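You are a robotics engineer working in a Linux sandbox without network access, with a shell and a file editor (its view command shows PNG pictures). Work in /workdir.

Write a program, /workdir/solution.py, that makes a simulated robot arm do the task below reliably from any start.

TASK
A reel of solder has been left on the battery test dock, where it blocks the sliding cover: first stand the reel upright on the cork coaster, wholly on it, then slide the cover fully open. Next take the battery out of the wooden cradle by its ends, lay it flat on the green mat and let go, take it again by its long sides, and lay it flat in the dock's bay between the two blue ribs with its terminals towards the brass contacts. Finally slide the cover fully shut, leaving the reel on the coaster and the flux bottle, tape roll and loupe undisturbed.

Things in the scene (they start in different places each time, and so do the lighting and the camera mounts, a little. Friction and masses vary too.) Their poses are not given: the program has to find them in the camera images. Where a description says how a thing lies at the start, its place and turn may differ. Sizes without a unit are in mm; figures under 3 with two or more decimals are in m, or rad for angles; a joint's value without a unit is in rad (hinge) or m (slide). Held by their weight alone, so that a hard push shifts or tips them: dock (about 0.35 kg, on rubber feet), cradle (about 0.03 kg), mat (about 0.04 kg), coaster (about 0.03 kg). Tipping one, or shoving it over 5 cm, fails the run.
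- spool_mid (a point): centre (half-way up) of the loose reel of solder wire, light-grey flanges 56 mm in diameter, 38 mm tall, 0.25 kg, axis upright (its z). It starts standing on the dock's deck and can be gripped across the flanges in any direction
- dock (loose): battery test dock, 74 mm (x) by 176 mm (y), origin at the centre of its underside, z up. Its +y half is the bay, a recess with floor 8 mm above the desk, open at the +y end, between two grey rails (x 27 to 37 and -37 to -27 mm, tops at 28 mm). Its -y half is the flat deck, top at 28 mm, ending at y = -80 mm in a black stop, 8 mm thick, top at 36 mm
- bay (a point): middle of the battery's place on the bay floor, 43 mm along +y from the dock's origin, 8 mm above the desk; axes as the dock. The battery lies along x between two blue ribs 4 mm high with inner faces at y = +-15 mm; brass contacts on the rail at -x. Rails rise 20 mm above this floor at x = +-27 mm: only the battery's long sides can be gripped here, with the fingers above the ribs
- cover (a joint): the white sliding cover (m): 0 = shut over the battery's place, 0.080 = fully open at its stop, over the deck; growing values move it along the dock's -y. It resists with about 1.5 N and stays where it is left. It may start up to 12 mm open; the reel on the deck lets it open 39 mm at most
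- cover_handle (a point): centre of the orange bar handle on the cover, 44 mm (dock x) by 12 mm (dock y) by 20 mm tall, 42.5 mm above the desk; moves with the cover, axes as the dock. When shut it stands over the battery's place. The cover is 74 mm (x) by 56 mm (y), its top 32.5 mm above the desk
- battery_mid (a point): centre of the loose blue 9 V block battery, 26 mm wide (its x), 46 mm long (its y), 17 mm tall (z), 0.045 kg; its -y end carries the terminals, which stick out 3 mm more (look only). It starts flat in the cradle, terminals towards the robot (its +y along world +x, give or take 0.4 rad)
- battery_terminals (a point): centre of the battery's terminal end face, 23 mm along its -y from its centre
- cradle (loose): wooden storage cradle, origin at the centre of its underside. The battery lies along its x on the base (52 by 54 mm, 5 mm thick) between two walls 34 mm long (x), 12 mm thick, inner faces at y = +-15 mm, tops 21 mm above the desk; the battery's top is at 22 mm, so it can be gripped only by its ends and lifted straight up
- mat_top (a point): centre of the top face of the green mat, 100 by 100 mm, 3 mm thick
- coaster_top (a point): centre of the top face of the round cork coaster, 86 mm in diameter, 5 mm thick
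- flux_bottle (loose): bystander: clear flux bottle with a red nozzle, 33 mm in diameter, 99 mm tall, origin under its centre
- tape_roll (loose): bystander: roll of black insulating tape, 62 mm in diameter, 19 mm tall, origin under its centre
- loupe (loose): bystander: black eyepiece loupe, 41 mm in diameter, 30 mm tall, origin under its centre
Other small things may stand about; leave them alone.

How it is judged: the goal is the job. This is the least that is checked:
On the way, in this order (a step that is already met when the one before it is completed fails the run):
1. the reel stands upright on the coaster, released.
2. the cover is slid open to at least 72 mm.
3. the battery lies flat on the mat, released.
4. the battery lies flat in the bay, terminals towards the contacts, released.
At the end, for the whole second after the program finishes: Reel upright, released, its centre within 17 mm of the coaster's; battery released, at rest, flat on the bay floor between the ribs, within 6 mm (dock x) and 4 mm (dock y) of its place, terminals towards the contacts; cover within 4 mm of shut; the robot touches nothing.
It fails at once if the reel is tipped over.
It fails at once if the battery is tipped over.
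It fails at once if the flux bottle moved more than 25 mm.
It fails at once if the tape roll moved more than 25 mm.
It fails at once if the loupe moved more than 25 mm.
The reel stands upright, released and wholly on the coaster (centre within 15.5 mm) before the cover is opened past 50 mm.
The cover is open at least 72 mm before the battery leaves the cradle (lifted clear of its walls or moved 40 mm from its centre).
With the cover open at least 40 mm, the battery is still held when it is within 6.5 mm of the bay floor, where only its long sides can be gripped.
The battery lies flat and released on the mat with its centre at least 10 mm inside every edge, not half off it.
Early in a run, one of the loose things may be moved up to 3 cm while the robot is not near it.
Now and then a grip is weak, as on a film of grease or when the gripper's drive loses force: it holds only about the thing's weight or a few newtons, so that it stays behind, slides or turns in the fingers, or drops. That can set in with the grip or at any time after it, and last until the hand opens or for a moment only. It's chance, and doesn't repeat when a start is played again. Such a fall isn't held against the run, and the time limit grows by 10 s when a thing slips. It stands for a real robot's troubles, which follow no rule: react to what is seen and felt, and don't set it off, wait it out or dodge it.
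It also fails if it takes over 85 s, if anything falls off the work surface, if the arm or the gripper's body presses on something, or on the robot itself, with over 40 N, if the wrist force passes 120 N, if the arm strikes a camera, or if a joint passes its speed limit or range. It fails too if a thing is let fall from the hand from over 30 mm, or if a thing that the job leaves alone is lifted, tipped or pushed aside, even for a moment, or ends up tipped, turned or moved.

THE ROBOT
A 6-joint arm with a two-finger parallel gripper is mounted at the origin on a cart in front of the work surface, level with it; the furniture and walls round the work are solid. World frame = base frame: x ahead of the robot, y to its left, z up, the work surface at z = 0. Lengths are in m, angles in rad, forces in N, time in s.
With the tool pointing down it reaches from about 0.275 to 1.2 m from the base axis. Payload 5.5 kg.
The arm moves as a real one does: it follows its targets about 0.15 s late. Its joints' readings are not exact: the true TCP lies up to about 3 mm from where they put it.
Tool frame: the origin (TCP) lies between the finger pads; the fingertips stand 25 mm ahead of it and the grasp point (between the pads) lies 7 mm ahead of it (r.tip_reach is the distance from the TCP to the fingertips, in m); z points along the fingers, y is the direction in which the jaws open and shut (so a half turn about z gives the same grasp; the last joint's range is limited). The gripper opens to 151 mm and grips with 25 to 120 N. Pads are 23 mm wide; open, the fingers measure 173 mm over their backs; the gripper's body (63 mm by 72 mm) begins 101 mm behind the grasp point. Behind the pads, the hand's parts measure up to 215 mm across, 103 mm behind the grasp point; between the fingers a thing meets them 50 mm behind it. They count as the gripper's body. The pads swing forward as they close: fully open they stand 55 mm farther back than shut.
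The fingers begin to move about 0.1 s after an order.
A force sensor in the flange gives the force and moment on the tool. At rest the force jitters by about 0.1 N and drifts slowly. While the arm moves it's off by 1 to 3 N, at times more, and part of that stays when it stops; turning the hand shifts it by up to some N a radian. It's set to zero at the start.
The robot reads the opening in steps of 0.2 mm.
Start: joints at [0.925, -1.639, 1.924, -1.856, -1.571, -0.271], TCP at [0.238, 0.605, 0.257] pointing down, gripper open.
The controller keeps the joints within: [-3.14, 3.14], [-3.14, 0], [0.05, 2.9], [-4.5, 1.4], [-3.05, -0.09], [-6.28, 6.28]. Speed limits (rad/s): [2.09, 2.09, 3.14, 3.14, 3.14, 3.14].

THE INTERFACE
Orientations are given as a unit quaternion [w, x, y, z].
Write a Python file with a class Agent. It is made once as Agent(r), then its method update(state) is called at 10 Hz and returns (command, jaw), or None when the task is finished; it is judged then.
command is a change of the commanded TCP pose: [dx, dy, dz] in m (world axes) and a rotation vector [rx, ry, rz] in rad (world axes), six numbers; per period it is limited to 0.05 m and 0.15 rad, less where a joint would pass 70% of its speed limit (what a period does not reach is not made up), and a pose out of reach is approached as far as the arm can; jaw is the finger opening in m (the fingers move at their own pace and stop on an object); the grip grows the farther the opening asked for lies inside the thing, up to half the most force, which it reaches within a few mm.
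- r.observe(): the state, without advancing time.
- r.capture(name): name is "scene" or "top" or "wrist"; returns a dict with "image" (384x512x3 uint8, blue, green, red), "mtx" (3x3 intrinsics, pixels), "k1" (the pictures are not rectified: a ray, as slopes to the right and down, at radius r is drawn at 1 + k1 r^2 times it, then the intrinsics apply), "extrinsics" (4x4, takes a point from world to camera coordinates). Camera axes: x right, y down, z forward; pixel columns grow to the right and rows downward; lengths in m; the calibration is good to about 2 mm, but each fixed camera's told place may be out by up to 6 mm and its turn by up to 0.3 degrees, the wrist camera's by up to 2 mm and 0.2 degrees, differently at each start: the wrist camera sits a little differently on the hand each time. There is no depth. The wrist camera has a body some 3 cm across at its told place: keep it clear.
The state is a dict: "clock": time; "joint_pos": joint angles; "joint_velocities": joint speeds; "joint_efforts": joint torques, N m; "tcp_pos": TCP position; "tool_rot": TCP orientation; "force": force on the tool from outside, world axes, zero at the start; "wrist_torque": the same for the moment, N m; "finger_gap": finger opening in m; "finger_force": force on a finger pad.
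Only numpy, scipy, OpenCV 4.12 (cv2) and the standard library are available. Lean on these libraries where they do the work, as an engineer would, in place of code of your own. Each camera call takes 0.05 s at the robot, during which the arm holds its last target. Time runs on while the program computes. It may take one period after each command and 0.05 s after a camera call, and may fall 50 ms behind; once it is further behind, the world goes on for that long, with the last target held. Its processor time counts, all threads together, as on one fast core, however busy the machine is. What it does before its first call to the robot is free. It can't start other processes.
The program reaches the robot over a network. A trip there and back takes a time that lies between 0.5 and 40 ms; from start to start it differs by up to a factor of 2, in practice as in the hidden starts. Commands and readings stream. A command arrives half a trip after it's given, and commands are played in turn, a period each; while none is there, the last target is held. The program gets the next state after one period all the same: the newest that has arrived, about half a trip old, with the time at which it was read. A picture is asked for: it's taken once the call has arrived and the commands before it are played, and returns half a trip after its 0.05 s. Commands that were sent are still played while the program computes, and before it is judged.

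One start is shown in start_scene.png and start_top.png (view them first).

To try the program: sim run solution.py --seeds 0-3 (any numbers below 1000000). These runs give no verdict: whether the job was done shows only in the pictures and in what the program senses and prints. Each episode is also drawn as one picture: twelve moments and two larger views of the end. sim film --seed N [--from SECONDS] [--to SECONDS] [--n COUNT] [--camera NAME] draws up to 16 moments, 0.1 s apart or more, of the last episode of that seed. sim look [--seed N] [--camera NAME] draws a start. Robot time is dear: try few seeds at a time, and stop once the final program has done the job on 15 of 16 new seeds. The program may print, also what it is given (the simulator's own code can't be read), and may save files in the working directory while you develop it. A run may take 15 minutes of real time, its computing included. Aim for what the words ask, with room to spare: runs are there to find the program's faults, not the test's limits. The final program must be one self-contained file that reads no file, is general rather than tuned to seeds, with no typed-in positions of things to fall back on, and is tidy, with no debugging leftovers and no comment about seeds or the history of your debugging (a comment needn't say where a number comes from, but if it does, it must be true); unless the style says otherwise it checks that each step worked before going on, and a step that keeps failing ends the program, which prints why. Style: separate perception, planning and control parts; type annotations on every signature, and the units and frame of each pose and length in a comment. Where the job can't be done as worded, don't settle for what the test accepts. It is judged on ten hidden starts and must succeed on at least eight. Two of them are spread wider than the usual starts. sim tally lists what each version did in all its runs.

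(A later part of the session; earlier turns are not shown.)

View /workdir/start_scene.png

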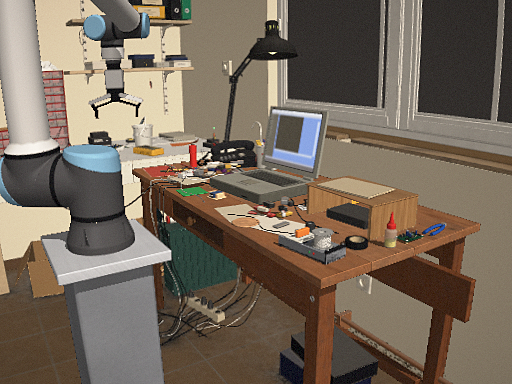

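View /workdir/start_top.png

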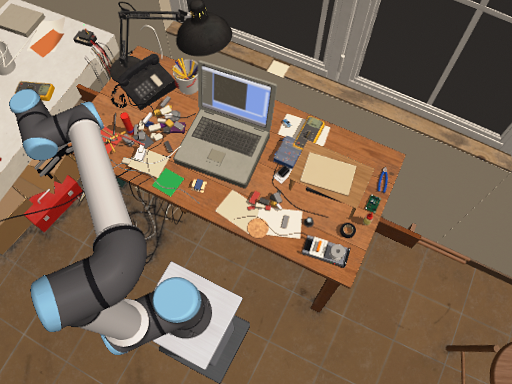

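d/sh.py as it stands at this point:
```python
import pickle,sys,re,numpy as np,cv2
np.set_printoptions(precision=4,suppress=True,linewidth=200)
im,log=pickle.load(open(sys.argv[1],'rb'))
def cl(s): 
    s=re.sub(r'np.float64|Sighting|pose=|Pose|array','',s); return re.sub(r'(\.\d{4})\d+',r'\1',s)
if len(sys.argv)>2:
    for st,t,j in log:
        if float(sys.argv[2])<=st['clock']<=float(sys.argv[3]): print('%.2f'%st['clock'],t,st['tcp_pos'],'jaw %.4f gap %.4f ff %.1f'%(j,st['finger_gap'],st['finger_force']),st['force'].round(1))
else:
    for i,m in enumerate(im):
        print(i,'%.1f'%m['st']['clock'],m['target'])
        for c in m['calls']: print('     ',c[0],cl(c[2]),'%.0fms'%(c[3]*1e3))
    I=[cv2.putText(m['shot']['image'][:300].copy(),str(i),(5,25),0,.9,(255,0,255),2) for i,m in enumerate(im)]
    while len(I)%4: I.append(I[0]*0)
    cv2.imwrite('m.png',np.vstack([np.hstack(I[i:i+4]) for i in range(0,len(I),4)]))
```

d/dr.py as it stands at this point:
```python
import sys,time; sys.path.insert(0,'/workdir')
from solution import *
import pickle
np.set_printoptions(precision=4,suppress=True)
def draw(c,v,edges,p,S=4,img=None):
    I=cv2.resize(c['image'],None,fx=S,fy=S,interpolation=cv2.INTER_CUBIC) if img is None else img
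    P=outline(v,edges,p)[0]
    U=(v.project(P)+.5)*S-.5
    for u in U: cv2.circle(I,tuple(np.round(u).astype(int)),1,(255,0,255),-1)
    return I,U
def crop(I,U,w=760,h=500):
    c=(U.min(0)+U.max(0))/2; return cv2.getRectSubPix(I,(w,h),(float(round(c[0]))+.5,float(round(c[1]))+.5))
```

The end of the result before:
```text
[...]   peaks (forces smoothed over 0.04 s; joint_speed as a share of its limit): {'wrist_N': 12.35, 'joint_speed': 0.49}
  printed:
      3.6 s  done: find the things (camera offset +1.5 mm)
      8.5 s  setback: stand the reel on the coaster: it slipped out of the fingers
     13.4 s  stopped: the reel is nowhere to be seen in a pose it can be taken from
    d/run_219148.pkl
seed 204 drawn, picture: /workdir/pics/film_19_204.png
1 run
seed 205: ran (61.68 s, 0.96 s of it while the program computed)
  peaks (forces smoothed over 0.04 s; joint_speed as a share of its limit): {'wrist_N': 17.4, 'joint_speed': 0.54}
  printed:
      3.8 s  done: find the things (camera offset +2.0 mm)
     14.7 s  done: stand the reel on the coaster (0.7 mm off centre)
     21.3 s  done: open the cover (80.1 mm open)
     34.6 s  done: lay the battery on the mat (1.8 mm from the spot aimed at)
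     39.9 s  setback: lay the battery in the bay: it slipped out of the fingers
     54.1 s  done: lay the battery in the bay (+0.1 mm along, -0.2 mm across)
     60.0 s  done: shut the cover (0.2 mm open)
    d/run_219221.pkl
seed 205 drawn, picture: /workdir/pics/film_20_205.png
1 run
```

```bash
cd /workdir/d; python3 sh.py run_219242.pkl | tail -32; python3 sh.py run_219242.pkl 55.8 57.4; python3 sh.py run_219221.pkl | tail -16; python3 sh.py run_219148.pkl 7.6 8.7;  python3 - <<'E'
from dr import *
I=[]
for f,ts in (('run_219242.pkl',(10,47,50)),('run_219148.pkl',(5,8.6,10)),('run_219221.pkl',(9,40,47))):
    im,log=pickle.load(open(f,'rb'))
    for t in ts: m=next(m for m in im if m['st']['clock']>t); I.append(m['shot']['image'])
cv2.imwrite('m.png',np.vstack([np.hstack(I[i:i+3]) for i in (0,3,6)]))
E
```

View /workdir/d/m.png

```text
14 42.9 [ 0.3813  0.3213  0.14   -0.1252]
      fit_battery ((xy=([0.4600, 0.3116]), z=(0.003), yaw=(-0.1222), cover=(0.0)), score=1.0) 24ms
      find_battery ((xy=([0.4600, 0.3116]), z=(0.003), yaw=(-0.1222), cover=(0.0)), score=1.0) 28ms
      terminal_evidence 0.8259 0ms
15 43.3 [ 0.3806  0.3214  0.14   -0.1223]
      fit_battery ((xy=([0.4601 , 0.3116]), z=(0.003), yaw=(-0.1227), cover=(0.0)), score=1.0) 16ms
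      find_battery ((xy=([0.4601 , 0.3116]), z=(0.003), yaw=(-0.1227), cover=(0.0)), score=1.0) 20ms
      terminal_evidence 1.1830 0ms
16 45.5 [ 0.4601  0.3116  0.0349 -0.1228]
      find_held 0.0004 16ms
17 49.0 [ 0.4547 -0.2856  0.1439 -0.1252]
      find_dock ((xy=([ 0.5312, -0.3169]), z=(0.0008), yaw=(-0.1267), cover=(0.0797)), score=0.8842) 212ms
      find_held 3.7505e-05 8ms
18 50.5 [ 0.3962 -0.2728  0.14   -0.1261]
      fit_battery ((xy=([ 0.4596, -0.2480]), z=(0.0), yaw=(-0.1132), cover=(0.0)), score=0.5344) 20ms
      find_battery ((xy=([ 0.4596, -0.2480]), z=(0.0), yaw=(-0.1132), cover=(0.0)), score=0.5344) 24ms
19 51.3 [ 0.3803 -0.238   0.14   -0.1261]
      fit_battery ((xy=([ 0.4602, -0.2486]), z=(0.0), yaw=(-0.1113), cover=(0.0)), score=0.5) 16ms
      find_battery ((xy=([ 0.4602, -0.2486]), z=(0.0), yaw=(-0.1113), cover=(0.0)), score=0.5) 16ms
      terminal_evidence -0.4119 4ms
20 59.0 [ 0.3807 -0.2398  0.14   -0.1114]
      fit_battery ((xy=([ 0.4605, -0.2447 ]), z=(0.0), yaw=(3.0263), cover=(0.0)), score=0.5) 12ms
      find_battery ((xy=([ 0.4605, -0.2447 ]), z=(0.0), yaw=(3.0263), cover=(0.0)), score=0.5) 12ms
      terminal_evidence 0.3732 0ms
21 66.7 [ 0.381  -0.2356  0.14   -0.1153]
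      fit_battery ((xy=([ 0.4613, -0.2409]), z=(0.0), yaw=(3.0248), cover=(0.0)), score=0.5517) 8ms
      find_battery ((xy=([ 0.4613, -0.2409]), z=(0.0), yaw=(3.0248), cover=(0.0)), score=0.5517) 12ms
      terminal_evidence 0.7130 4ms
22 74.3 [ 0.3819 -0.2317  0.14   -0.1167]
      fit_battery ((xy=([ 0.4618, -0.2371]), z=(0.0), yaw=(3.0206), cover=(0.0)), score=0.5172) 20ms
      find_battery ((xy=([ 0.4618, -0.2371]), z=(0.0), yaw=(3.0206), cover=(0.0)), score=0.5172) 24ms
      terminal_evidence 0.7680 0ms
55.88 [ 0.4602 -0.2487  0.0371 -0.1114] [ 0.4602 -0.2487  0.0388] jaw 0.0420 gap 0.0421 ff 0.0 [ 2.6 -0.9  0.7]
55.98 [ 0.4602 -0.2487  0.0365 -0.1114] [ 0.4602 -0.2487  0.0382] jaw 0.0420 gap 0.0421 ff 0.0 [ 3.  -1.1  0.8]
56.08 [ 0.4602 -0.2487  0.0359 -0.1114] [ 0.4602 -0.2487  0.0376] jaw 0.0420 gap 0.0421 ff 0.0 [ 2.5 -0.9  0.6]
56.18 [ 0.4602 -0.2487  0.0353 -0.1114] [ 0.4602 -0.2487  0.037 ] jaw 0.0420 gap 0.0421 ff 0.0 [ 2.6 -0.9  0.7]
56.28 [ 0.4602 -0.2487  0.0347 -0.1114] [ 0.4602 -0.2487  0.0364] jaw 0.0420 gap 0.0421 ff 0.0 [ 2.4 -0.9  0.5]
56.38 [ 0.4602 -0.2487  0.0341 -0.1114] [ 0.4602 -0.2487  0.0358] jaw 0.0420 gap 0.0421 ff 0.0 [ 2.4 -0.8  0.4]
56.48 [ 0.4602 -0.2487  0.0335 -0.1114] [ 0.4602 -0.2487  0.0352] jaw 0.0420 gap 0.0421 ff 0.0 [ 2.4 -1.3  0.7]
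56.58 [ 0.4602 -0.2487  0.0329 -0.1114] [ 0.4602 -0.2487  0.0346] jaw 0.0420 gap 0.0421 ff 0.0 [ 2.1 -0.9  0.8]
56.68 [ 0.4602 -0.2487  0.0323 -0.1114] [ 0.4602 -0.2487  0.034 ] jaw 0.0420 gap 0.0421 ff 0.0 [ 2.6 -1.3  0.7]
56.78 [ 0.4602 -0.2487  0.0317 -0.1114] [ 0.4602 -0.2487  0.0334] jaw 0.0420 gap 0.0421 ff 0.0 [ 2.6 -1.1  0.9]
56.88 [ 0.4602 -0.2487  0.0317 -0.1114] [ 0.4602 -0.2487  0.0328] jaw 0.0170 gap 0.0421 ff 0.0 [ 2.8 -1.1  0.4]
56.98 [ 0.4602 -0.2487  0.0317 -0.1114] [ 0.4602 -0.2487  0.0322] jaw 0.0170 gap 0.0421 ff 0.0 [ 2.4 -1.2  0.3]
57.08 [ 0.4602 -0.2487  0.0317 -0.1114] [ 0.4602 -0.2487  0.0319] jaw 0.0170 gap 0.0331 ff 0.0 [ 2.5 -1.   0.2]
57.18 [ 0.4602 -0.2487  0.0317 -0.1114] [ 0.4602 -0.2487  0.0318] jaw 0.0170 gap 0.0179 ff 0.0 [ 2.4 -1.4  0.2]
57.28 [ 0.4602 -0.2487  0.0317 -0.1114] [ 0.4602 -0.2487  0.0318] jaw 0.0309 gap 0.0169 ff 0.2 [ 2.3 -1.1  0.4]
57.38 [ 0.4602 -0.2487  0.0317 -0.1114] [ 0.4602 -0.2487  0.0318] jaw 0.0309 gap 0.0169 ff 0.2 [ 2.3 -1.3  0.6]
16 41.6 [ 0.3855 -0.241   0.14   -0.1834]
      fit_battery ((xy=([ 0.4641, -0.2557]), z=(0.0), yaw=(-0.2438), cover=(0.0)), score=1.0) 20ms
      find_battery ((xy=([ 0.4641, -0.2557]), z=(0.0), yaw=(-0.2438), cover=(0.0)), score=1.0) 20ms
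      terminal_evidence 0.3366 0ms
17 47.6 [ 0.4641 -0.2558  0.0317 -0.2439]
      find_held -0.0002 12ms
18 49.3 [ 0.4671 -0.3416  0.1437 -0.1834]
      find_dock ((xy=([ 0.5419, -0.3773]), z=(0.0012), yaw=(-0.1802), cover=(0.0800)), score=0.7870) 120ms
      find_held -0.0007 12ms
19 54.1 [ 0.4671 -0.3416  0.14   -0.1834]
      find_dock ((xy=([ 0.5420, -0.3773]), z=(0.0009), yaw=(-0.1799), cover=(0.0800)), score=0.7384) 216ms
      fit_battery ((xy=([ 0.5497, -0.3352]), z=(0.008), yaw=(-0.1836), cover=(0.0)), score=0.6206) 16ms
20 54.9 [ 0.4633 -0.363   0.14   -0.1799]
      find_dock ((xy=([ 0.5419, -0.3773]), z=(0.0009), yaw=(-0.1813), cover=(0.0801)), score=0.7662) 232ms
21 60.0 [ 0.4632 -0.363   0.14   -0.1799]
      find_dock ((xy=([ 0.5419, -0.3774]), z=(0.0018), yaw=(-0.1834), cover=(0.0002)), score=0.7900) 125ms
7.64 [ 0.5574 -0.3346  0.1116 -0.1634] [ 0.557  -0.3342  0.0695] jaw 0.0470 gap 0.0530 ff 63.2 [ 0.3 -0.  -3.1]
7.74 [ 0.5572 -0.3342  0.1286 -0.1633] [ 0.5571 -0.3343  0.0817] jaw 0.0470 gap 0.0530 ff 63.2 [ 1.   0.1 -3.1]
7.84 [ 0.5541 -0.3281  0.1418 -0.16  ] [ 0.5572 -0.3344  0.0977] jaw 0.0470 gap 0.0530 ff 63.2 [ 1.3  0.4 -2.7]
7.94 [ 0.5476 -0.315   0.1483 -0.1532] [ 0.5572 -0.3343  0.1148] jaw 0.0470 gap 0.0530 ff 63.2 [ 1.5 -1.  -2.6]
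8.04 [ 0.5381 -0.2961  0.1484 -0.1432] [ 0.5559 -0.3317  0.1303] jaw 0.0470 gap 0.0530 ff 63.2 [ 1.1 -1.7 -2.3]
8.14 [ 0.5262 -0.2725  0.1481 -0.1308] [ 0.5519 -0.3235  0.1415] jaw 0.0470 gap 0.0530 ff 63.2 [ 2.1 -1.7 -1.8]
8.24 [ 0.5126 -0.2453  0.1478 -0.1165] [ 0.5448 -0.3093  0.1468] jaw 0.0470 gap 0.0575 ff 0.0 [ 1.6 -1.8  0.7]
8.34 [ 0.4977 -0.2156  0.1474 -0.101 ] [ 0.535  -0.2896  0.1482] jaw 0.0470 gap 0.0575 ff 0.0 [ 1.9  0.9 -0.1]
8.44 [ 0.4822 -0.1847  0.147  -0.0847] [ 0.523  -0.2653  0.1483] jaw 0.0470 gap 0.0486 ff 0.0 [ 0.6 -1.8  0.2]
8.54 [ 0.4768 -0.1889  0.1463 -0.093 ] [ 0.5093 -0.2378  0.1482] jaw 0.0720 gap 0.0471 ff 0.0 [ 0.4  0.8 -1.2]
8.64 [ 0.4638 -0.1989  0.1445 -0.1126] [ 0.4946 -0.2086  0.1478] jaw 0.0720 gap 0.0471 ff 0.0 [-0.1  3.2 -0.2]
```

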